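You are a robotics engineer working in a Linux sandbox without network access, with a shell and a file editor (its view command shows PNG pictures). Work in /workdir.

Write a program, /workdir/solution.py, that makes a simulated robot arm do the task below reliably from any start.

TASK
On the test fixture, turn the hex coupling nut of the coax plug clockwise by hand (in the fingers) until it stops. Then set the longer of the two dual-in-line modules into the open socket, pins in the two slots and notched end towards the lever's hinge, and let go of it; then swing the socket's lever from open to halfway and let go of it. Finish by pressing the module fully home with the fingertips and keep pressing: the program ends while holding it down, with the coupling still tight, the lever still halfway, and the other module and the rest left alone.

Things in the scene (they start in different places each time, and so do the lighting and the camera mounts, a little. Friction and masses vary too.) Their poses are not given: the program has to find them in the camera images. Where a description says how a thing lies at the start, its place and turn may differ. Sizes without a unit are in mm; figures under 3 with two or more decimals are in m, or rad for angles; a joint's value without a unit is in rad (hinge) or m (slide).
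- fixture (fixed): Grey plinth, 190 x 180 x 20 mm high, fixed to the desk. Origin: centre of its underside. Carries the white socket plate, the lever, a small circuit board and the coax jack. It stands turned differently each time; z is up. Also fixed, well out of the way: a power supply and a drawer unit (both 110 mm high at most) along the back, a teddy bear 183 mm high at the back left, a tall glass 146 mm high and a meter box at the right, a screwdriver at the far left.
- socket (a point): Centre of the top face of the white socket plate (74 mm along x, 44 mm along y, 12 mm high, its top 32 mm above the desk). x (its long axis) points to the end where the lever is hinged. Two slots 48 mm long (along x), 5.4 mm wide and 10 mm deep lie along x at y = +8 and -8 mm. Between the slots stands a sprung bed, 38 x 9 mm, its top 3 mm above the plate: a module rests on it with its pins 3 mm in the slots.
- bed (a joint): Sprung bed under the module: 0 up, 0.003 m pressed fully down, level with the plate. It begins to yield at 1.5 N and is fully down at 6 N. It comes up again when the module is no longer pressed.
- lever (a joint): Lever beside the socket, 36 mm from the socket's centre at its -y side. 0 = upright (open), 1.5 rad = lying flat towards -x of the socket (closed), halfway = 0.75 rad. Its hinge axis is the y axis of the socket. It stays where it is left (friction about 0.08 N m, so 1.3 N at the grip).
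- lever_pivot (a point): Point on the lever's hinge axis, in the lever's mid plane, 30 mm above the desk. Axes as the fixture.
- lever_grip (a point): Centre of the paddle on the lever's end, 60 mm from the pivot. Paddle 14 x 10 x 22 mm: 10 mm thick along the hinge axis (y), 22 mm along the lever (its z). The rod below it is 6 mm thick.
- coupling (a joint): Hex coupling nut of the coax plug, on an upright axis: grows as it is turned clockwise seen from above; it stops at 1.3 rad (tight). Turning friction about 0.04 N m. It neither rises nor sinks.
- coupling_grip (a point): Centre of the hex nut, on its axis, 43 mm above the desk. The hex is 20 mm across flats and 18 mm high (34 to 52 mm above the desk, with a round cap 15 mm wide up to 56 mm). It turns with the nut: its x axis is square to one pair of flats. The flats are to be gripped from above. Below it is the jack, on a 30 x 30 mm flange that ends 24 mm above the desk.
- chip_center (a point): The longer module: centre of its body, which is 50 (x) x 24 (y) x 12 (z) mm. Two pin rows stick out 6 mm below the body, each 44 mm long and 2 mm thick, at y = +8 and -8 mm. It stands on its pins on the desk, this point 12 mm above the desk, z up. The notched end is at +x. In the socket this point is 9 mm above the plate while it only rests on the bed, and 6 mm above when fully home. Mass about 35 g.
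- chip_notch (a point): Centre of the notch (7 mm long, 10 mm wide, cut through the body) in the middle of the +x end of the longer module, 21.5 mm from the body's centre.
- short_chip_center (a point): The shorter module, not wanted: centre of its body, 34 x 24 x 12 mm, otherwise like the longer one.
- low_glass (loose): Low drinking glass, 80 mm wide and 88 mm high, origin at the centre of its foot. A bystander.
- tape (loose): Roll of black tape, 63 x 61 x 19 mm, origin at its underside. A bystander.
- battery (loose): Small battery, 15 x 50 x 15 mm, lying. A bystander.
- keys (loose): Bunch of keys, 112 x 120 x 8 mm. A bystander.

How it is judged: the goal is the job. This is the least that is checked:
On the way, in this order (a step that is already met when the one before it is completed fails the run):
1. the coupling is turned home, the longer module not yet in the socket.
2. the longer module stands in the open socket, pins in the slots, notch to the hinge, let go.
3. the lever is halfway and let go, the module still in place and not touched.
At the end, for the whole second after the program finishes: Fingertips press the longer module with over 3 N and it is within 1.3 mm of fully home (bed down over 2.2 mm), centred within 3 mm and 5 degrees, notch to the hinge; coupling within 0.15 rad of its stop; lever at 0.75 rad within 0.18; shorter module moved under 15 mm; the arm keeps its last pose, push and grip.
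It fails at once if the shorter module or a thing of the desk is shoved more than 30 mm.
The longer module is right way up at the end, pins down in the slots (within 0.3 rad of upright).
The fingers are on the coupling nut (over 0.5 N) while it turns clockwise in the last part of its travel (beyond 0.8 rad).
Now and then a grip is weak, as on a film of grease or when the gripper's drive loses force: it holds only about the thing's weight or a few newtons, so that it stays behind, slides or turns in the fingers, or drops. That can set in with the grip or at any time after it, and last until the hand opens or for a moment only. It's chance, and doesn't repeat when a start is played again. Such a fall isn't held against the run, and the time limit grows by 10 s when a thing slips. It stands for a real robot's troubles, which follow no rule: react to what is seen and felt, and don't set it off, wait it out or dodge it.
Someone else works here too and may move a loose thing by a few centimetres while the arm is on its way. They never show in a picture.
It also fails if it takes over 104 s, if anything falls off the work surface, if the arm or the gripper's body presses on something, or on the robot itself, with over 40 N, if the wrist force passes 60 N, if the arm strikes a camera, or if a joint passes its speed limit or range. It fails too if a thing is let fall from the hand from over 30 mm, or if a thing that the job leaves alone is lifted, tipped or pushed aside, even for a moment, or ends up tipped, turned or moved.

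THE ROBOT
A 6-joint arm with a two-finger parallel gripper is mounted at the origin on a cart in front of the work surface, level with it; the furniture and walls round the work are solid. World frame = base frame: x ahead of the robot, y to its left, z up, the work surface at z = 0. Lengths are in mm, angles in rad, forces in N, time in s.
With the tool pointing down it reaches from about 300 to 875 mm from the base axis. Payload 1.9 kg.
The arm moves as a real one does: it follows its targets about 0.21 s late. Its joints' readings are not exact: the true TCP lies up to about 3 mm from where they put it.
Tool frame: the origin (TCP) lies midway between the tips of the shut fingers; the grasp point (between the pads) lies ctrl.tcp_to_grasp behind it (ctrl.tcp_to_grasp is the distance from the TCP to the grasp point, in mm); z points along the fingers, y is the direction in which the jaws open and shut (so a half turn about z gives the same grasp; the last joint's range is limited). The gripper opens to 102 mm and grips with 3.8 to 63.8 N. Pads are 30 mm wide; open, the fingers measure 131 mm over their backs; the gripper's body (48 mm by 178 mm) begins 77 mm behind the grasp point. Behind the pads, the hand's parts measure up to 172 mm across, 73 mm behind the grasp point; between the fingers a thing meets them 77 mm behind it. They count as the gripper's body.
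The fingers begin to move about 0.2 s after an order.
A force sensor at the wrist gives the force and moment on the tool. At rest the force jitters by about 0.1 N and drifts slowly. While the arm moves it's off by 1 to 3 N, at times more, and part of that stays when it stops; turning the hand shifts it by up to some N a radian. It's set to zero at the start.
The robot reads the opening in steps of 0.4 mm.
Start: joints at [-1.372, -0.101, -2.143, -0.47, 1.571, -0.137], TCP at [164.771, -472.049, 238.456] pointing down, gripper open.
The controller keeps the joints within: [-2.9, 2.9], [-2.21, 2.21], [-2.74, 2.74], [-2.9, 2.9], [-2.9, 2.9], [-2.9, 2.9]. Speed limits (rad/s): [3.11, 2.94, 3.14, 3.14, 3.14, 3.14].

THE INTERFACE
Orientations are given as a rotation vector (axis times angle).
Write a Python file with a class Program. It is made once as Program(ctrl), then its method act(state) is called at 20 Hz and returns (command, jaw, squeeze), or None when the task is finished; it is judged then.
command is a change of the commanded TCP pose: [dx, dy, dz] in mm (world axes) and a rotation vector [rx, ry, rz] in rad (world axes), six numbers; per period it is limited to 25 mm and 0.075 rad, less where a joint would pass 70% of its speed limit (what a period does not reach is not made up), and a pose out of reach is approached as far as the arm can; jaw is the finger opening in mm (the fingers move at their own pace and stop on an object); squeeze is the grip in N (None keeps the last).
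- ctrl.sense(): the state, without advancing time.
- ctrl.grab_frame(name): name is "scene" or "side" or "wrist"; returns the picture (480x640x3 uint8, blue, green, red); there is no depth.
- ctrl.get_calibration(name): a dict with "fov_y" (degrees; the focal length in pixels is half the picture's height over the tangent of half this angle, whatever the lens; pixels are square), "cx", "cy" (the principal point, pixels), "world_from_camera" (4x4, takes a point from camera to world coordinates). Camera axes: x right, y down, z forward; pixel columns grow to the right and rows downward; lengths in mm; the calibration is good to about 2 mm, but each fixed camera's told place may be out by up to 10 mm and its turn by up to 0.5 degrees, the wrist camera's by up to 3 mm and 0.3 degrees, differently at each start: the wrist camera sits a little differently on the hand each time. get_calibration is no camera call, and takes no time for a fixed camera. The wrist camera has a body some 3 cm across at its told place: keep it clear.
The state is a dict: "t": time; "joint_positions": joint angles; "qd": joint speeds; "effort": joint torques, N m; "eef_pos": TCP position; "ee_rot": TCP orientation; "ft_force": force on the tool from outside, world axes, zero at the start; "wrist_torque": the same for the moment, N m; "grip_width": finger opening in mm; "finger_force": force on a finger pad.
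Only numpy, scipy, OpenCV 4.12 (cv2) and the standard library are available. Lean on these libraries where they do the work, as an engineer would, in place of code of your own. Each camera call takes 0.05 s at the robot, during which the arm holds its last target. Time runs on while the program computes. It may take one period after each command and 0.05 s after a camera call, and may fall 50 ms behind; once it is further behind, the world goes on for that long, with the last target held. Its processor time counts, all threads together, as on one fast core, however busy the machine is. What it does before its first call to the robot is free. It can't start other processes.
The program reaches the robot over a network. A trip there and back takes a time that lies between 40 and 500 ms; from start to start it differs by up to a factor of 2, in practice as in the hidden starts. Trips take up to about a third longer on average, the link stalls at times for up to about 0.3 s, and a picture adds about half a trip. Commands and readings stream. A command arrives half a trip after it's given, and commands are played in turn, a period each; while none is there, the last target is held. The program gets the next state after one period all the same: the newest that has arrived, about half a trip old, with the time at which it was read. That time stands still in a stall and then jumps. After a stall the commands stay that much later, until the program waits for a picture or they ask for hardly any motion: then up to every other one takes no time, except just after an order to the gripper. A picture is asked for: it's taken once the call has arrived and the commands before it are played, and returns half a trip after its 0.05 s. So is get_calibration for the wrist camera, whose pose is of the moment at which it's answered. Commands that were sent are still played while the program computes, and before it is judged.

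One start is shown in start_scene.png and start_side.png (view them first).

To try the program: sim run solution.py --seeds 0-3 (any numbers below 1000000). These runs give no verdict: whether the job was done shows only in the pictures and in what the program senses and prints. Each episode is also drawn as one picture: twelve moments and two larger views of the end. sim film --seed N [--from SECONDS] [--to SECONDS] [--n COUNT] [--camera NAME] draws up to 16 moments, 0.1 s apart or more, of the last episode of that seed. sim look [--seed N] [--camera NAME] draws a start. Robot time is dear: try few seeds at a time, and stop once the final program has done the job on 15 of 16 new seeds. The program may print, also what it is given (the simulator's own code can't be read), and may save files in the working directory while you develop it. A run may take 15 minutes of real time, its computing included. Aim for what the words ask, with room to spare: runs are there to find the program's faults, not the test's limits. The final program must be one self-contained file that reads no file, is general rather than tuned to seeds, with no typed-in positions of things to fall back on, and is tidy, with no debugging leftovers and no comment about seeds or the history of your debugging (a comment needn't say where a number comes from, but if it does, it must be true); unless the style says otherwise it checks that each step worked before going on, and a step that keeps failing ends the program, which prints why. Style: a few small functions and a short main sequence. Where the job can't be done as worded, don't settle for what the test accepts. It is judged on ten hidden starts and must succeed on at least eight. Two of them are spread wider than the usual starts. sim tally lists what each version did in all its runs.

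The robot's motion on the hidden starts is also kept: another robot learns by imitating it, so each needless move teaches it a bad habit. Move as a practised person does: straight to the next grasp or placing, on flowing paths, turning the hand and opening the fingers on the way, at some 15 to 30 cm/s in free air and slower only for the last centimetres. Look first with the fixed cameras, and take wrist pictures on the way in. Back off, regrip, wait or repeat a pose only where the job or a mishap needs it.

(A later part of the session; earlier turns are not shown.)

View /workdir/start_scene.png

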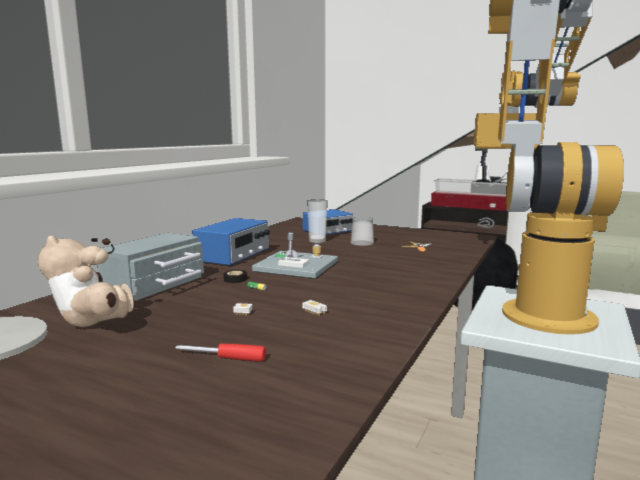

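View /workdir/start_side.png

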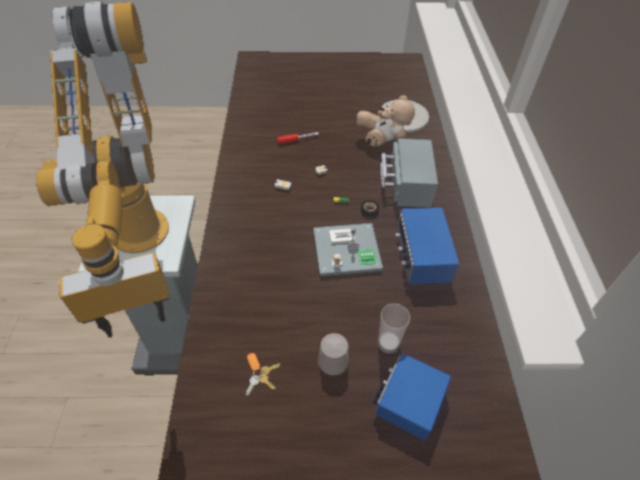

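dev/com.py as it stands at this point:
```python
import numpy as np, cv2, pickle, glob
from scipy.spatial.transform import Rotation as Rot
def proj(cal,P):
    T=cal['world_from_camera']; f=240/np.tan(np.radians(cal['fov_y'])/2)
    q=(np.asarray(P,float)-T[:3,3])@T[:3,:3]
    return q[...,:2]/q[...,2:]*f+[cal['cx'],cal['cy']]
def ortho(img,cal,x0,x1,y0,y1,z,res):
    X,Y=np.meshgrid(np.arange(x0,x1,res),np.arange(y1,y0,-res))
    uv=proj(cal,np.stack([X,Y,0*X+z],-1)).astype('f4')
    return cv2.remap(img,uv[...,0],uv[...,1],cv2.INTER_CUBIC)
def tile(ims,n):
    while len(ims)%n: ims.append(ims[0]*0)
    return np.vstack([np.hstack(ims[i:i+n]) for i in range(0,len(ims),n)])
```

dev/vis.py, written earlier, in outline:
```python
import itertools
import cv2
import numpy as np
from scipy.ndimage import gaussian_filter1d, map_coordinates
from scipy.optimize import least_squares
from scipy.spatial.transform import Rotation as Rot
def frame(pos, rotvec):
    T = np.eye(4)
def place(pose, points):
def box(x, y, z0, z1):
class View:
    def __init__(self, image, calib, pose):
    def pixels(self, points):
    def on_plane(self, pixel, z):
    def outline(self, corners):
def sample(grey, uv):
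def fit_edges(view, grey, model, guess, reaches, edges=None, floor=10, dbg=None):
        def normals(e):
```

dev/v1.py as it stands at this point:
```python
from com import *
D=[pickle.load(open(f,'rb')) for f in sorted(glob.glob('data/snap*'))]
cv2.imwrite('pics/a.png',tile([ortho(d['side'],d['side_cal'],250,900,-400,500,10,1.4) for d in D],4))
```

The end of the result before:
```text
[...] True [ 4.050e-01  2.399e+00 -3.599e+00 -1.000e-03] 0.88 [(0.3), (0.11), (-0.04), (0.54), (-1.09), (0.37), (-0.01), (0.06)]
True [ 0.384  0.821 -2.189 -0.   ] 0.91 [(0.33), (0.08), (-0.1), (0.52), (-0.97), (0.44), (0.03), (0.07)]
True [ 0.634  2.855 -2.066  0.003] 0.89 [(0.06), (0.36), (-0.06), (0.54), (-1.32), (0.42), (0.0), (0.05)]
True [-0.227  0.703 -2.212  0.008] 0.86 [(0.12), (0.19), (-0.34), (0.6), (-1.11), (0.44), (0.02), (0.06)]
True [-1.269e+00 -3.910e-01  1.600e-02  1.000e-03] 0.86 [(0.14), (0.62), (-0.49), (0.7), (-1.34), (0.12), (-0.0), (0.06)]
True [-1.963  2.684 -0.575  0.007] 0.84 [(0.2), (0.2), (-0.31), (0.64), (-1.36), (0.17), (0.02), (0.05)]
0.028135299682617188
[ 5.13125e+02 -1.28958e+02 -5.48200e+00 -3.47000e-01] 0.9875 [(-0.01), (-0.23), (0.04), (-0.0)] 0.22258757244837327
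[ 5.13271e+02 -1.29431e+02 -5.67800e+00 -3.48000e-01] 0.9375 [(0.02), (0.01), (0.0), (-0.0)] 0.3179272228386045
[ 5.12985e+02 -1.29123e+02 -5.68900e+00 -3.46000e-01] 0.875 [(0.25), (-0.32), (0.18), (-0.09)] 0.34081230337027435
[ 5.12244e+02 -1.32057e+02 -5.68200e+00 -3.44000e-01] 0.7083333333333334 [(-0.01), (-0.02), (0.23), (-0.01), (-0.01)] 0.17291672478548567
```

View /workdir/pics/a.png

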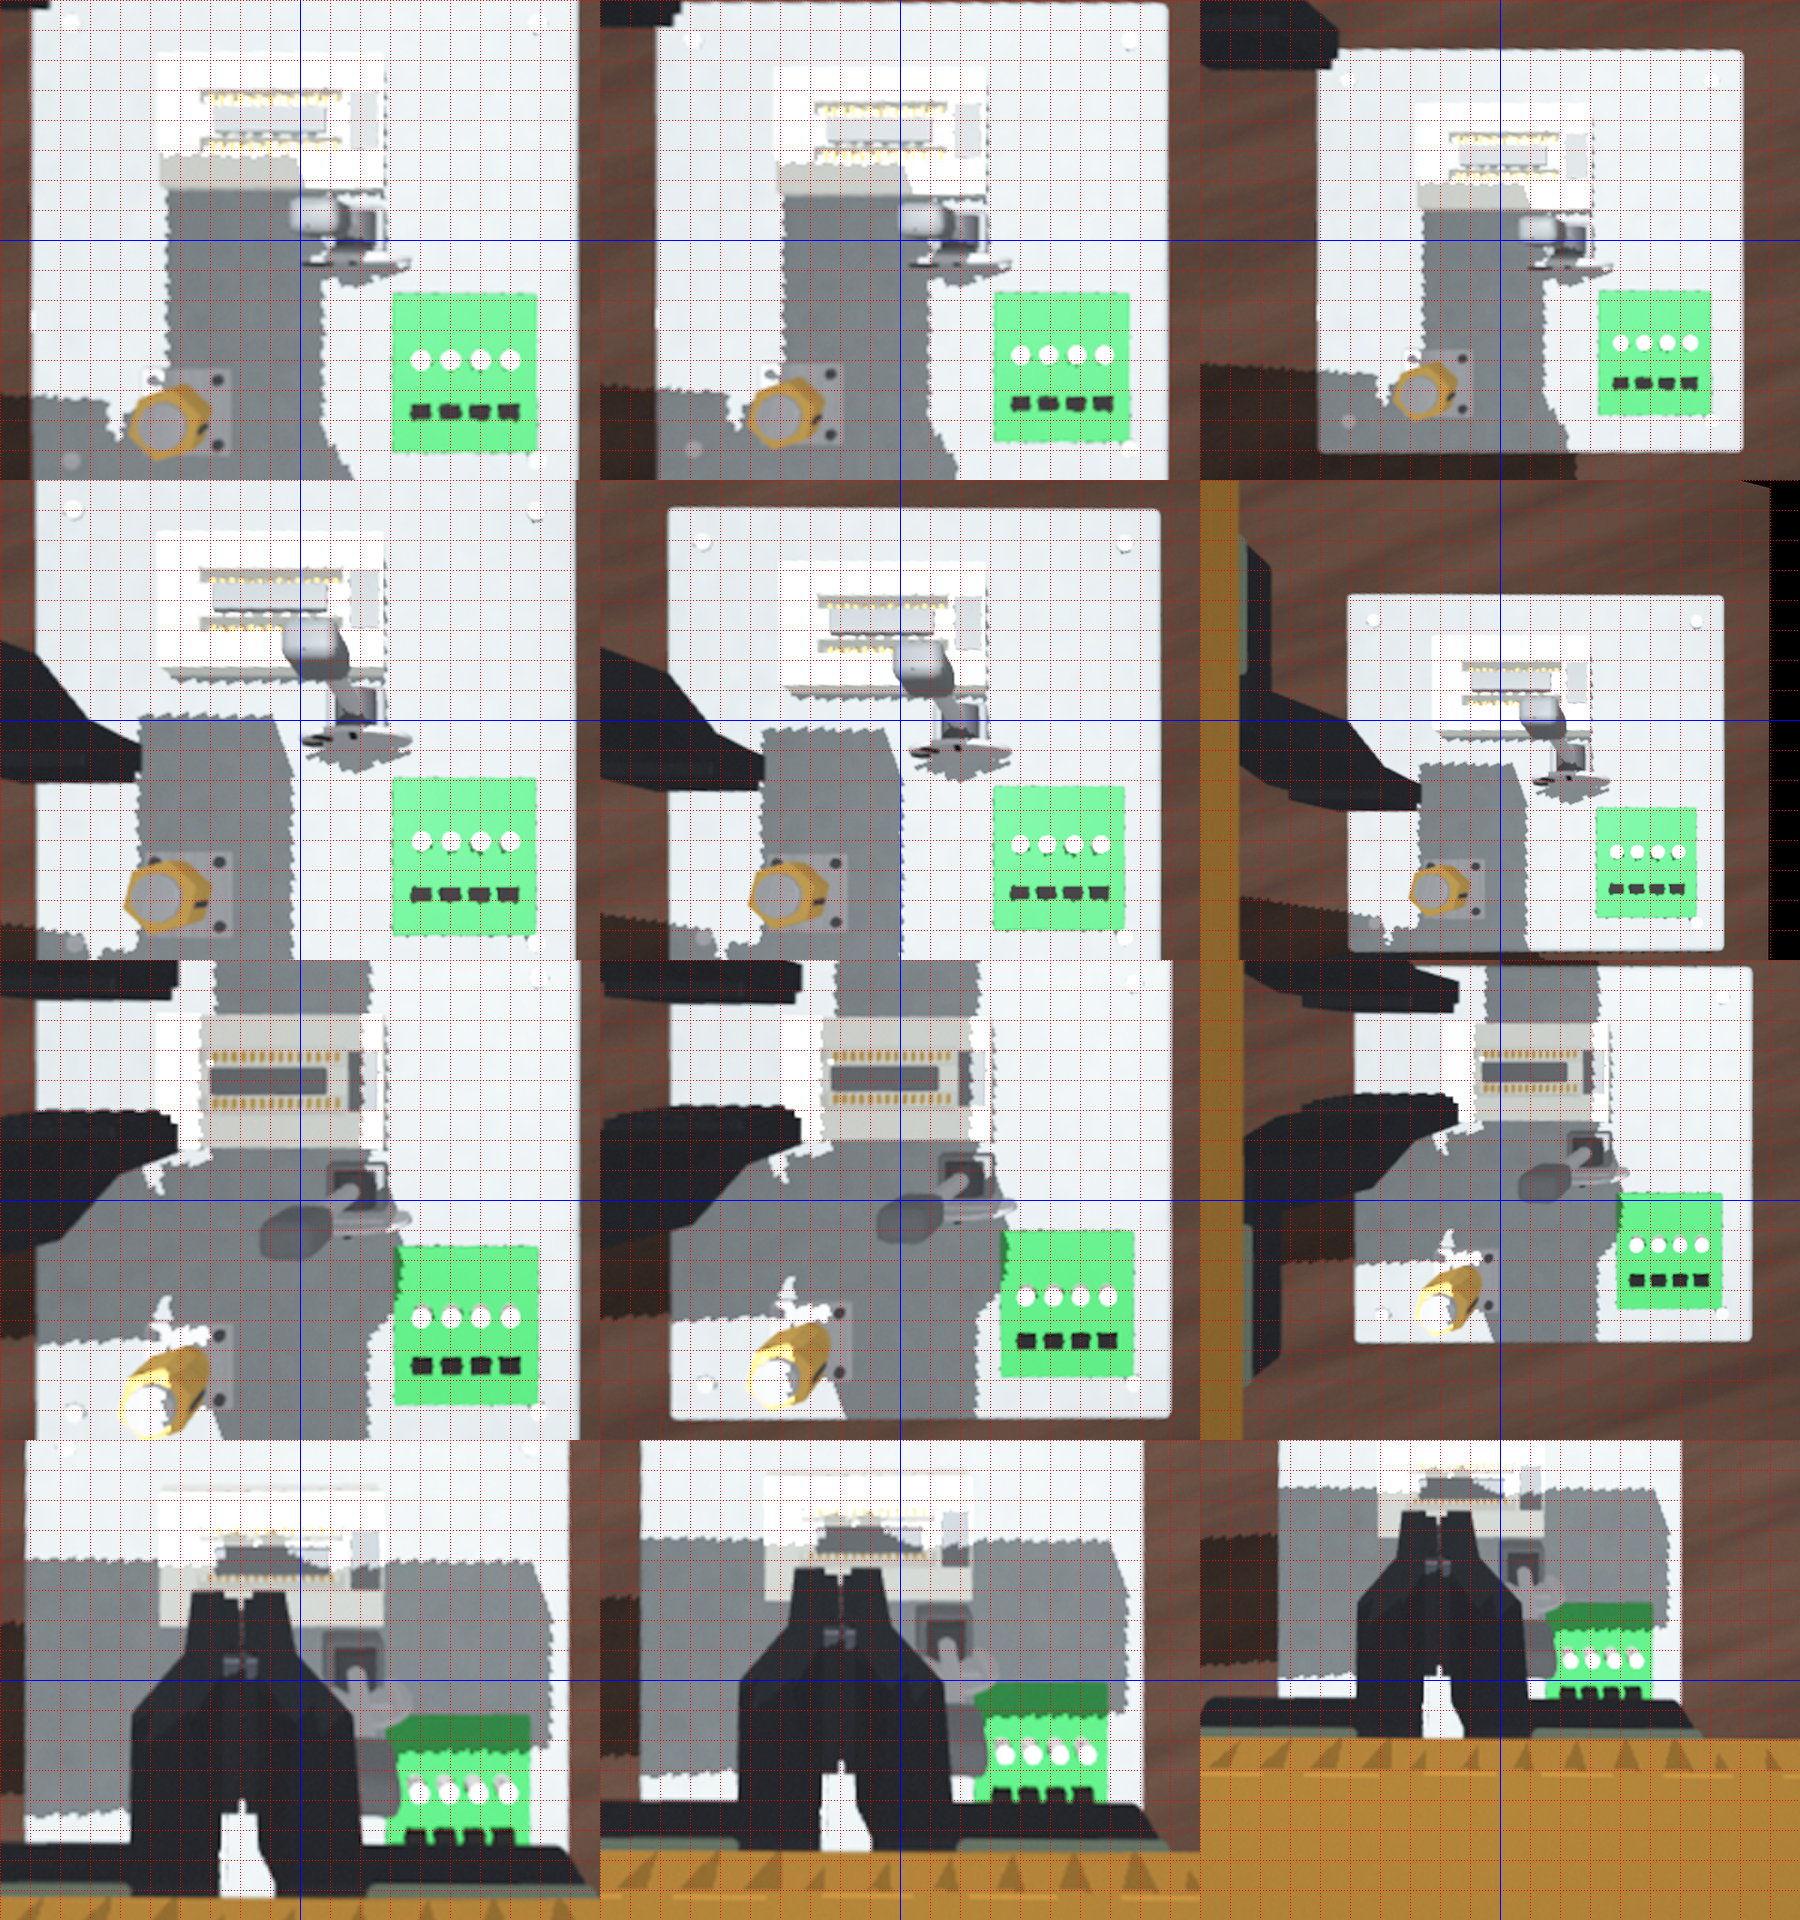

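```bash
cd /workdir; cat >> dev/vis.py <<'E'

PLINTH = box(190, 180, 0, 20)
BOARD = np.array([55., -45, 22])
def spot_fixture(view):
    b, g, r = cv2.split(view.image)
    count, _, stats, centres = cv2.connectedComponentsWithStats((g > 1.25 * np.maximum(b, r) + 10).astype(np.uint8))
    rim = np.array([[x, y, 20] for x in (-95, -48, 0, 48, 95) for y in (-90, -45, 0, 45, 90) if abs(x) == 95 or abs(y) == 90])
    poses = []
    for i in 1 + np.argsort(-stats[1:, cv2.CC_STAT_AREA])[:3]:
        board = view.on_plane(centres[i], BOARD[2])
        poses += [np.r_[board - place([0, 0, 0, yaw], BOARD), yaw] for yaw in np.arange(-np.pi, np.pi, 0.1)]
    grey = np.minimum(b, 130)
    pose = max(poses, key=lambda p: np.mean(sample(grey, view.pixels(place(p, rim * [.85, .85, 1]))) - sample(grey, view.pixels(place(p, rim * [1.15, 1.15, 1])))))
    (x, y, yaw), q = fit_edges(view, grey, lambda p: place([p[0], p[1], 0, p[2]], PLINTH), pose[[0, 1, 3]], (5, 2), floor=4)
    return np.array([x, y, 0, yaw]), q
E
cat > dev/v5.py <<'E'
from com import *
from vis import *
for f in sorted(glob.glob('data/snap*')):
    d=pickle.load(open(f,'rb')); print(*spot_fixture(View(d['side'],d['side_cal'],d['side_cal']['world_from_camera'])))
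E
python3 dev/v5.py
(cat dev/vis.py; sed -n '1,/def main/p' dev/survey.py; cat <<'E'
        s.snap()
        cal=s.c.get_calibration('side'); fx,q=spot_fixture(View(s.c.grab_frame('side'),cal,cal['world_from_camera']))
        a=fx[3]
        for yaw,z,j in((-1.6,200,102),(0,200,70),(1.6,200,40),(1.6,130,20),(0,130,0),(-1.6,130,102)):
            c=fx[:3]+[0,0,z]-(35 if z<150 else 10)*np.array([np.cos(a+yaw),np.sin(a+yaw),0])
            yield from s.go(c,a+yaw,j); s.snap()
        yield from s.go(place(fx,[-68,10,125]),a,0,hold=0)
        yield from s.go(place(fx,[-68,10,30]),a,0); s.snap()
        f0=s.st['ft_force'][2]
        while s.st['ft_force'][2]-f0<3:
            s.p[2]-=.2; yield np.array([0,0,-.2,0,0,0]),0,20
        for i in range(20): yield np.zeros(6),0,20
        for st,p in s.log[-40:]: print(round(st['t'],2),p.round(1),st['eef_pos'].round(2),st['ft_force'].round(1))
        pickle.dump((s.out,s.log,fx),open('/workdir/data/cal_%d.pkl'%int(time.time()*1000),'wb'))
E
) > dev/cal.py; sim run dev/cal.py --seeds 0-1
```

```text
[ 5.12265429e+02 -1.23835064e+02  0.00000000e+00 -3.37613577e-01] 0.8260869565217391
[5.78419603e+02 1.49632903e+01 0.00000000e+00 3.06822363e-01] 0.7333333333333333
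[ 5.15982758e+02 -3.60836376e+01  0.00000000e+00 -2.83495595e-01] 1.0
[ 5.58085213e+02 -7.41635070e+01  0.00000000e+00  6.05673450e-02] 0.7314814814814815
[ 6.12126013e+02 -8.36362730e+01  0.00000000e+00 -1.46042528e-01] 0.5321100917431193
[ 6.18898184e+02 -5.15136253e+01  0.00000000e+00 -2.92831797e-01] 0.8333333333333334
[ 5.08113606e+02 -3.42432655e+01  0.00000000e+00 -9.14898514e-02] 0.7850467289719626
[ 5.49077249e+02  2.42110529e+01  0.00000000e+00 -1.89965583e-01] 0.7307692307692307
[ 4.95210753e+02 -1.61873850e+02  0.00000000e+00  2.02733349e-01] 0.7368421052631579
[ 6.43625175e+02 -1.59974373e+02  0.00000000e+00  2.00077681e-01] 0.7368421052631579
[ 6.10545277e+02 -5.38018266e+01  0.00000000e+00 -2.46994937e-01] 1.0
[ 5.05406407e+02 -1.65571743e+01  0.00000000e+00 -3.23815916e-01] 1.0
seed 0: stopped at 23.31 s: the force at the wrist passed 60 N (23.31 s)
  peaks (forces smoothed over 0.04 s; joint_speed as a share of its limit): {'wrist_N': 60.06, 'joint_speed': 0.43}
  printed:
    0.0 0.1667 0.2833 [ 164.73518847 -471.87540889  238.11392153] [ 164.74 -471.88  238.12] 101.802 [0.09 0.04 0.04] [-1.37 -0.1  -2.14 -0.47  1.57 -0.14]
    4.05 4.2917 4.4083 [ 515.7955467  -114.56685557  200.        ] [ 515.72 -114.95  200.44] 101.802 [ 0.45 -0.25 -0.09] [-0.35  0.05 -2.12 -0.6   1.57  1.59]
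    6.7083 6.95 7.05 [ 502.76714756 -120.57524307  200.        ] [ 502.87 -120.74  200.37] 70.034 [-1.07  0.07  0.11] [-0.37  0.01 -2.16 -0.6   1.57 -0.03]
    9.3417 9.5833 9.6917 [ 509.15339613 -133.42264489  200.        ] [ 509.19 -133.58  200.37] 40.071000000000005 [-1.12 -1.85  0.03] [-0.39  0.04 -2.13 -0.6   1.57 -1.65]
    10.6417 10.875 10.9833 [ 501.53922654 -157.23491949  130.        ] [ 501.96 -157.27  131.27] 19.855 [-1.18 -1.97  0.17] [-0.43  0.19 -2.21 -0.83  1.57 -1.7 ]
    13.2833 13.5167 13.625 [ 479.18735656 -112.2690131   130.        ] [ 479.21 -112.51  130.28] 0.361 [-1.15 -0.1   0.14] [-0.37  0.11 -2.31 -0.85  1.57 -0.03]
    15.9333 16.175 16.275 [524.78675355 -91.23965687 130.        ] [524.81 -91.45 130.4 ] 101.802 [ 0.51 -0.26  0.11] [-0.3   0.21 -2.19 -0.83  1.57  1.64]
    19.175 19.4083 19.5333 [451.38452442 -91.87287314  30.        ] [452.12 -92.24  31.67] 0.361 [-1.23 -0.17 -0.12] [-0.35  0.4  -2.44 -1.28  1.57 -0.01]
seed 1: ran (25.97 s)
  peaks (forces smoothed over 0.04 s; joint_speed as a share of its limit): {'wrist_N': 53.77, 'joint_speed': 0.44}
  printed:
    0.0 0.1667 0.275 [ 164.73589084 -471.87459613  238.11243693] [ 164.74 -471.88  238.12] 101.802 [-0.02  0.16 -0.01] [-1.37 -0.1  -2.14 -0.47  1.57 -0.14]
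    4.8917 5.1167 5.2333 [575.69168874  24.73159658 200.        ] [575.7   24.37 200.47] 101.802 [ 0.01 -0.04  0.21] [-0.08  0.17 -1.98 -0.58  1.57  1.22]
    7.525 7.75 7.8667 [568.92429345  12.08081536 200.        ] [568.96  11.96 200.31] 70.034 [0.13 0.99 0.22] [-0.1   0.15 -2.   -0.59  1.57 -0.41]
    10.1667 10.3917 10.5 [581.76728513   5.68570244 200.        ] [581.8    5.52 200.38] 40.071000000000005 [-0.96  1.33 -0.09] [-0.11  0.19 -1.96 -0.58  1.57 -2.02]
    11.45 11.6667 11.775 [590.05724092 -17.89981501 130.        ] [590.37 -17.83 131.35] 19.855 [-1.12  0.98 -0.16] [-0.15  0.34 -2.01 -0.78  1.57 -2.06]
    14.075 14.2917 14.4167 [545.10677006   4.48308022 130.        ] [545.15   4.25 130.27] 0.361 [0.43 1.42 0.15] [-0.12  0.24 -2.15 -0.82  1.57 -0.43]
    16.7083 16.9417 17.05 [568.79265356  48.76081449 130.        ] [568.82  48.53 130.4 ] 101.802 [-0.11 -0.06  0.26] [-0.03  0.3  -2.07 -0.8   1.57  1.26]
    19.95 20.175 20.3 [510.62854512   3.9810792   30.        ] [511.25   3.77  31.42] 0.361 [0.09 1.37 0.31] [-0.13  0.47 -2.29 -1.19  1.57 -0.44]
    22.6 [510.6   4.   20.8] [510.66   3.81  22.42] [0.3 1.4 0.4]
    22.65 [510.6   4.   20.6] [510.66   3.8   22.22] [0.  1.  0.3]
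    22.69 [510.6   4.   20.4] [510.66   3.81  22.05] [0.4 0.9 0.5]
    22.75 [510.6   4.   20.2] [510.66   3.81  21.82] [0.3 1.1 0.2]
    22.8 [510.6   4.   20. ] [510.66   3.81  21.62] [0.1 1.3 0.3]
    22.84 [510.6   4.   19.8] [510.66   3.81  21.45] [0.3 1.4 0.4]
    22.9 [510.6   4.   19.6] [510.66   3.8   21.22] [0.5 1.3 0.4]
    22.95 [510.6   4.   19.4] [510.66   3.81  21.02] [0.4 1.4 0.6]
    22.99 [510.6   4.   19.2] [510.66   3.81  20.85] [0.5 1.3 0.3]
    23.04 [510.6   4.   19. ] [510.66   3.81  20.65] [0.2 1.3 0.1]
    23.1 [510.6   4.   18.8] [510.66   3.81  20.42] [0.  1.4 0. ]
    23.13 [510.6   4.   18.6] [510.66   3.81  20.29] [0.1 1.2 0.1]
    23.2 [510.6   4.   18.4] [510.66   3.81  20.02] [0.4 1.4 0.3]
    23.25 [510.6   4.   18.2] [510.66   3.81  19.82] [0.2 1.1 0.3]
    23.3 [510.6   4.   18. ] [510.66   3.81  19.62] [0.3 1.4 0.3]
    23.34 [510.6   4.   17.8] [510.66   3.81  19.45] [-0.1  1.1  0.3]
    23.39 [510.6   4.   17.6] [510.66   3.81  19.25] [0.2 1.1 0.3]
    23.45 [510.6   4.   17.4] [510.66   3.8   19.02] [0.2 1.4 0.3]
    23.5 [510.6   4.   17.2] [510.66   3.81  18.82] [0.1 1.1 0.1]
    23.54 [510.6   4.   17. ] [510.68   3.8   18.69] [-2.7  1.7  4.6]
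    23.6 [510.6   4.   17. ] [510.72   3.8   18.63] [-16.    2.9  19.8]
    23.65 [510.6   4.   17. ] [510.73   3.8   18.62] [-20.6   3.3  24.1]
    23.7 [510.6   4.   17. ] [510.74   3.8   18.61] [-23.3   3.8  27.8]
    23.74 [510.6   4.   17. ] [510.74   3.8   18.6 ] [-26.9   3.9  32.8]
    23.8 [510.6   4.   17. ] [510.75   3.8   18.59] [-29.8   4.3  37.1]
    23.85 [510.6   4.   17. ] [510.75   3.8   18.59] [-31.1   4.3  38.9]
    23.9 [510.6   4.   17. ] [510.75   3.8   18.59] [-31.9   4.4  40. ]
    23.95 [510.6   4.   17. ] [510.76   3.8   18.59] [-32.5   4.8  40.6]
    24.0 [510.6   4.   17. ] [510.76   3.8   18.58] [-32.9   4.8  41.1]
    24.05 [510.6   4.   17. ] [510.76   3.8   18.58] [-33.2   4.6  41.4]
    24.1 [510.6   4.   17. ] [510.76   3.79  18.59] [-33.3   4.5  41.7]
    24.15 [510.6   4.   17. ] [510.76   3.79  18.58] [-33.3   4.6  41.6]
    24.19 [510.6   4.   17. ] [510.76   3.79  18.59] [-33.5   4.7  41.7]
    24.25 [510.6   4.   17. ] [510.76   3.79  18.58] [-33.4   4.7  41.8]
    24.3 [510.6   4.   17. ] [510.76   3.79  18.59] [-33.3   4.6  42. ]
    24.35 [510.6   4.   17. ] [510.76   3.79  18.58] [-33.5   4.6  42.1]
    24.39 [510.6   4.   17. ] [510.76   3.79  18.59] [-33.6   4.7  41.9]
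    24.45 [510.6   4.   17. ] [510.76   3.8   18.59] [-33.5   4.7  41.9]
    24.5 [510.6   4.   17. ] [510.76   3.79  18.59] [-33.5   4.8  41.8]
    24.54 [510.6   4.   17. ] [510.76   3.79  18.58] [-33.4   4.6  41.8]
seed 0 drawn, picture: /workdir/pics/film_15_0.png
seed 1 drawn, picture: /workdir/pics/film_15_1.png
2 run
```

```bash
cd /workdir; cat > dev/v6.py <<'E'
from com import *
from vis import *
np.set_printoptions(suppress=True,precision=3,linewidth=150)
o,l,fx=pickle.load(open(glob.glob('data/cal_*')[0],'rb'))
Ts=[frame(d['st']['eef_pos'],d['st']['ee_rot']) for d in o]
M=np.linalg.inv(Ts[0])@o[0]['cal']['world_from_camera']
def full(p,P): return Rot.from_rotvec(p[3:]).apply(P)+p[:3]
obs=[]
for d,T in zip(o[1:7],Ts[1:7]):
    v=View(d['im'],d['cal'],T@M); g=np.minimum(v.image[...,0],130)
    p,q=fit_edges(v,g,lambda p:place(p,PLINTH),fx,(30,10,4,2))
    p6,q6=fit_edges(v,g,lambda p:full(p,PLINTH),np.r_[p[:3],0,0,p[3]],(2,2))
    print(p,q,p6,q6)
    obs.append((T,v,v.pixels(full(p6,PLINTH[1::2]))))
def res(x):
    r=[]
    for T,v,uv in obs:
        v.pose=T@np.linalg.inv(frame([x[0],x[1],0],x[2:5]))@M
        r.append(v.pixels(full(x[5:],PLINTH[1::2]))-uv)
    return np.ravel(r)
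s=least_squares(res,np.r_[np.zeros(5),fx[:3],0,0,fx[3]]); print(s.x,s.fun.std())
# finger corner positions in told tool frame, for several openings
for d in o:
  for sg in (1,-1):
    w=d['st']['grip_width']; h=w/2
    v=View(d['im'],d['cal'],M); g=-np.log(v.image[...,2]+10)*100
    L=np.array([[15,h+8.5,-20],[15,h+8.5,0],[15,h+3,0]])*[1,sg,1]; E=np.array([[0,1],[1,2]]); E=E[:,::-1] if sg>0 else E
    p,q=fit_edges(v,g,lambda p:L+[p[0],p[1],0],[0,0],(8,3,2),E,floor=4)
    print(round(w,1),sg,p,q,end=' | ')
  print()
cv2.imwrite('pics/a.png',tile([cv2.resize(d['im'][245:365,245:405],None,fx=4,fy=4,interpolation=cv2.INTER_CUBIC) for d in o[2:]],3))
E
python3 dev/v6.py
```

View /workdir/pics/a.png

```text
[572.058  19.902  -2.983   0.306] 1.0 [572.075  19.906  -3.044   0.002   0.004   0.306] 1.0
[569.884  17.981  -2.59    0.307] 0.8875 [569.773  17.956  -2.84   -0.001   0.01    0.307] 0.8875
[571.892  15.934  -2.837   0.306] 0.93125 [571.931  15.898  -3.028  -0.008   0.003   0.306] 0.93125
[571.848  16.209  -4.159   0.306] 0.94375 [571.927  16.22   -4.195  -0.007   0.006   0.306] 0.94375
[570.204  18.136  -3.274   0.307] 0.9125 [570.187  18.165  -3.382  -0.005   0.008   0.307] 0.9125
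[572.045  19.631  -3.517   0.306] 0.93125 [572.103  19.634  -3.566   0.001   0.005   0.306] 0.93125
[ -0.832  -0.654   0.     -0.006   0.001 571.918  17.935  -3.373  -0.002   0.004   0.307] 0.1584582521921574
101.8 1 [-1.533  0.234] 1.0 | 101.8 -1 [-1.561 -2.068] 1.0 | 
101.8 1 [-1.404  0.329] 1.0 | 101.8 -1 [-1.561 -2.069] 1.0 | 
70.0 1 [-1.533  0.293] 1.0 | 70.0 -1 [-1.65  -2.015] 1.0 | 
40.1 1 [-1.449  0.11 ] 1.0 | 40.1 -1 [-1.866 -1.869] 1.0 | 
19.9 1 [-1.421  0.23 ] 1.0 | 19.9 -1 [-1.719 -1.877] 1.0 | 
0.4 1 [-1.421  0.266] 1.0 | 0.4 -1 [-1.419 -1.902] 1.0 | 
101.8 1 [-1.466  2.356] 0.4666666666666667 | 101.8 -1 [-1.561 -2.05 ] 1.0 | 
0.4 1 [-1.393  0.28 ] 1.0 | 0.4 -1 [-1.433 -1.95 ] 1.0 |
```

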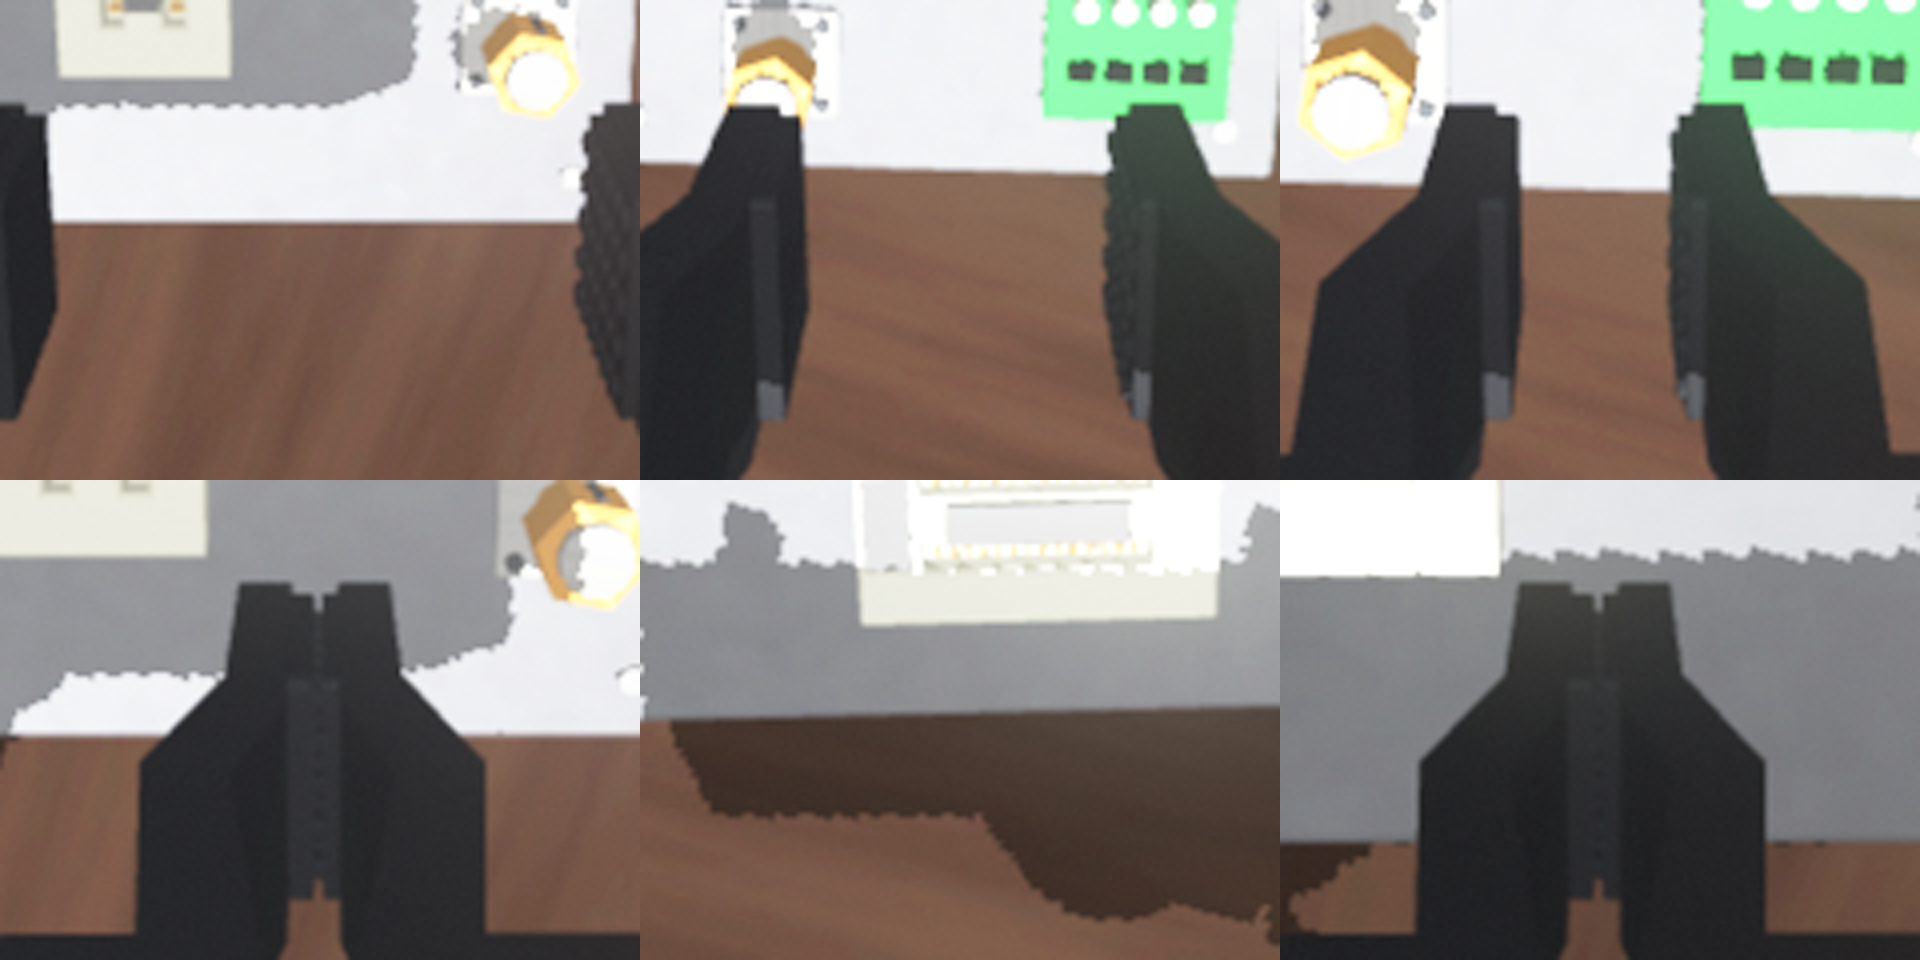

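```bash
cd /workdir; cat >> dev/vis.py <<'E'

def hand_eye(view, opening):
    h = opening / 2
    finger = np.array([[14.3, h + 9.6, -20], [14.3, h + 9.6, 0], [14.3, h + 3.6, 0], [13, h, -1], [-13, h, -1], [-13, h, -22]])
    edges = np.array([[0, 1], [1, 2], [3, 4], [4, 5]])
    corners, edges = np.vstack([finger, finger * [1, -1, 1]]), np.vstack([edges[:, ::-1], edges + 6])
    db=[]
    shift, share = fit_edges(view, -view.image[..., 2], lambda p: place(p, corners), np.zeros(4), (10, 4, 2), edges, floor=2,dbg=db)
    return shift, share,np.array([np.median(db[-1][1][db[-1][2]==k]) for k in range(8)])

def modules(view):
    blue = view.image[..., 0]
    white = (view.image[..., 1:].min(2) > 140).astype(np.uint8)
    out=[]
    for c in cv2.findContours(white, cv2.RETR_EXTERNAL, cv2.CHAIN_APPROX_SIMPLE)[0]:
        if len(c)<4: continue
        flat = np.array([view.on_plane(u, 14)[:2] for u in cv2.convexHull(c)[:, 0]], np.float32)
        (x, y), (a, b), turn = cv2.minAreaRect(flat)
        if not (30 < max(a, b) < 75 and 16 < min(a, b) < 50): continue
        yaw=np.radians(turn) + (a < b) * np.pi / 2
        fits=[fit_edges(view, view.image[...,1], lambda p: place([p[0], p[1], 0, p[2]], box(p[3], 24, 6, 18)), [x, y, yaw+d, 44], (3, 2)) for d in (0,)]
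        out.append(max(fits,key=lambda f:f[1]))
    return out
def notch(view,pose):
    P=np.array([[[s*x,y,z] for x in (21,23,25) for y in (-2,0,2) for z in (7,12,17)] for s in (1,-1)])
    v=sample(view.image[...,1],view.pixels(place(pose,P))).mean(1)
    return v[1]-v[0]
E
cat > dev/v5.py <<'E'
from com import *
from vis import *
np.set_printoptions(suppress=True,precision=2,linewidth=150)
S=[];ims=[]
for f in sorted(glob.glob('data/snap*')):
    d=pickle.load(open(f,'rb'))
    T=frame(d['st']['eef_pos'],d['st']['ee_rot']); M=np.linalg.inv(T)@d['wrist_cal']['world_from_camera']
    r=hand_eye(View(d['wrist'],d['wrist_cal'],M),101.8); print(*r); S.append(r[0])
    for n in ('side','scene'):
        v=View(d[n],d[n+'_cal'],d[n+'_cal']['world_from_camera'])
        for p,q in modules(v):
            if 250<p[0]<900 and abs(p[1])<700:
                print('   ',n,p,round(q,2),round(notch(v,[p[0],p[1],0,p[2]])))
print(np.mean(S,0),np.std(S,0))
E
python3 dev/v5.py
```

```text
[-1.08  2.28 -1.58  0.  ] 0.8673469387755102 [ 0.15 -0.93  0.47 -0.01 -0.14 -0.11 -0.04 -1.63]
    side [ 759.18 -406.88    0.44   44.37] 0.5 -9
    side [ 346.58 -368.12    1.92   41.19] 0.82 0
    side [482.3  198.81   2.45  33.05] 1.0 -8
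    side [598.36 388.64   1.78  43.93] 1.0 8
    scene [473.61 198.72   2.43  34.04] 1.0 25
    scene [764.16  66.84  -0.03  25.04] 0.57 -31
    scene [693.17  -0.26   1.03   7.42] 0.92 -2
[-0.64 -0.58 -1.02  0.01] 0.8061224489795918 [ 0.19 -0.76  0.35 -0.03 -0.08 -0.04 -0.03 -1.67]
    side [ 385.11 -422.46    1.96   38.9 ] 0.77 -10
    side [ 749.33 -405.62    1.53   43.46] 0.46 -19
    side [427.02 206.09   1.26  33.07] 1.0 8
    side [619.63 232.25   1.31  47.96] 0.94 -29
    scene [415.92 236.71   1.34  33.4 ] 0.95 17
    scene [730.32 127.59   0.54  36.56] 0.57 -10
[-1.64  1.98  0.01  0.01] 0.8061224489795918 [ 0.48 -0.24  0.49 -0.02 -0.17 -0.08 -0.01 -1.42]
    side [ 418.73 -401.16    1.97   37.79] 0.74 -17
    side [ 781.16 -396.37    0.96   43.18] 0.58 -14
    side [ 459.2  -365.99    1.04   40.29] 0.58 12
    side [465.73 214.24   2.81  34.37] 1.0 -8
    side [607.65 313.73   2.26  45.85] 1.0 15
    side [827.23 522.96   0.68  38.04] 0.36 4
    scene [436.53 237.07   2.79  32.06] 1.0 34
    scene [848.28 248.59   1.52  -1.4 ] 0.79 38
    scene [ 417.67 -274.12    0.93   39.13] 0.62 44
    scene [ 370.49 -289.43    1.8    16.19] 0.92 -16
[ 0.7   1.52 -1.95  0.01] 0.8163265306122449 [ 0.32 -1.38  0.22  0.08 -0.11 -0.07 -0.03 -1.64]
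    side [ 770.16 -406.36    1.32   43.29] 0.42 -19
    side [459.2  210.18   0.8   30.86] 1.0 4
    side [577.54 299.18   1.88  41.49] 1.0 4
    side [893.43 495.84   2.24  22.23] 0.9 22
    scene [455.54 226.16   2.42  26.61] 0.75 41
    scene [754.17 111.16   0.75  36.46] 0.5 9
    scene [734.32   7.68   1.51  -6.18] 1.0 -23
    scene [ 589.75 -304.41    2.06  -19.02] 0.8 -31
[1.05 0.69 5.99 0.  ] 0.42857142857142855 [ 0.19  0.88   nan   nan -0.34  0.12 -0.06 -2.1 ]
    side [ 381.5  -440.96    2.22   42.55] 0.71 2
    side [ 765.36 -403.56    0.58   46.51] 0.46 -1
    side [512.14 151.5    0.73  48.36] 0.94 -35
    side [578.61 304.89   3.04  36.59] 0.81 0
    scene [589.62 289.41   1.64  26.66] 0.7 52
    scene [742.82 106.42   1.85   5.21] 0.79 32
    scene [735.92  46.53   1.45   3.38] 0.83 7
[1.04 1.51 1.72 0.  ] 0.8421052631578947 [ 0.25 -0.9   0.28 -0.11 -0.12 -0.09 -0.04 -1.64]
    side [ 390.4  -443.15    1.47   42.74] 0.62 6
    side [ 756.54 -411.49    3.1    51.05] 0.5 -2
    side [ 634.27 -344.52    3.01   68.63] 0.25 -8
    side [460.58 174.7    0.58  32.57] 1.0 5
    side [660.2  268.76   1.76  42.37] 1.0 -8
    scene [472.37 171.3    2.25  25.55] 0.81 47
    scene [776.87 198.8    0.66  33.34] 0.6 -2
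    scene [ 389.99 -415.35    1.85   25.53] 0.8 -9
    scene [ 365.91 -440.03    1.71   17.46] 0.8 19
[ 0.4   2.36 -2.81  0.01] 0.8061224489795918 [ 0.25 -1.47  0.35 -0.1  -0.13 -0.11 -0.04 -1.63]
    side [ 408.46 -437.53    0.89   44.25] 0.62 7
    side [ 777.12 -399.83    0.57   45.81] 0.56 -8
    side [606.91 291.8    1.92  29.61] 1.0 2
    side [447.53 300.35   0.17  51.76] 1.0 18
    scene [607.93 277.51   1.8   35.56] 0.86 40
    scene [784.21 125.32   0.28  30.02] 0.61 -21
    scene [766.02  27.26   1.19   6.38] 0.92 -11
[ 0.33  0.77 -1.47  0.01] 0.7959183673469388 [ 0.17 -1.51  0.27  0.11 -0.19  0.01 -0.02 -1.68]
    side [ 379.42 -435.06    1.85   42.63] 0.88 3
    side [ 627.77 -416.73    3.08   59.08] 0.33 -18
    side [ 747.23 -393.33    1.58   45.32] 0.54 -11
    side [456.63 176.61   0.09  37.12] 1.0 0
    side [531.11 223.5    1.38  41.57] 0.94 2
    scene [448.11 189.08   1.62  24.72] 0.85 52
    scene [732.71 145.44   2.34  -0.65] 0.79 28
    scene [724.23  68.09   2.48  -2.03] 0.79 42
[ 0.66  2.78 -1.38  0.01] 0.8061224489795918 [ 0.14 -1.25  0.17  0.02 -0.09 -0.06 -0.04 -1.67]
    side [ 593.15 -397.32    3.09   65.08] 0.39 -10
    side [ 759.39 -397.81    0.8    45.73] 0.58 -13
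    side [593.84 244.66   3.03  35.72] 0.94 -2
    side [374.68 328.45   0.56  48.87] 1.0 14
    side [814.53 515.6    0.6   55.06] 0.28 1
    scene [589.55 245.93   3.04  31.73] 1.0 31
    scene [756.98 120.38   2.54   2.97] 0.71 24
    scene [706.09  50.76   1.74  -9.54] 0.93 -5
[-0.2   0.51 -0.94  0.01] 0.7959183673469388 [ 0.35 -0.4   0.58  0.06 -0.07 -0.01 -0.01 -1.67]
    side [ 392.86 -442.24    1.64   41.58] 0.75 11
    side [ 559.81 -399.69    3.1    64.45] 0.4 -2
    side [ 750.15 -411.93    1.5    45.12] 0.58 -19
    side [476.64 224.25   0.19  51.76] 1.0 -29
    side [618.35 260.7    0.22  37.1 ] 1.0 -15
    scene [635.29 263.21   1.67  28.68] 0.78 17
    scene [775.76  94.82   0.49  32.55] 0.56 -2
    scene [795.01 -35.3    1.82 -15.33] 0.69 26
    scene [ 778.81 -596.94    3.11   -0.14] 1.0 22
[-1.15 -0.52  0.95  0.  ] 0.8367346938775511 [ 0.41 -0.25  0.37 -0.01 -0.08 -0.21  0.02 -1.8 ]
    side [ 361.89 -425.27   -0.1    38.59] 0.38 -29
    side [ 761.63 -390.89    0.76   60.49] 0.38 -35
    side [443.34 192.4    0.54  34.31] 1.0 4
    side [511.15 246.06   1.5   46.33] 0.88 -14
    scene [445.28 177.66   2.28  26.86] 0.76 22
    scene [747.47  45.33   0.56  36.3 ] 0.4 -1
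[-1.85  2.54  0.43  0.01] 0.8247422680412371 [ 0.42 -0.47  0.38  0.11 -0.08 -0.03 -0.03 -1.67]
    side [ 370.76 -503.15    1.24   46.25] 0.43 -68
    side [ 759.44 -400.98    2.38   46.74] 0.46 13
    side [615.98 244.67   0.64  32.54] 1.0 -2
    side [374.86 313.69   1.91  44.03] 0.94 -6
    scene [370.57 307.18   1.81  46.28] 0.89 -26
    scene [609.63 243.63   2.23  25.  ] 0.78 2
    scene [868.52 223.41   2.42 -19.42] 0.71 -2
    scene [862.86 157.74   1.54  63.98] 0.54 22
[-0.2   1.32 -0.17  0.01] [1.   1.1  2.23 0.  ]
numpy/_core/fromnumeric.py:3860: RuntimeWarning: Mean of empty slice.
  return _methods._mean(a, axis=axis, dtype=dtype,
numpy/_core/_methods.py:144: RuntimeWarning: invalid value encountered in scalar divide
  ret = ret.dtype.type(ret / rcount)
```

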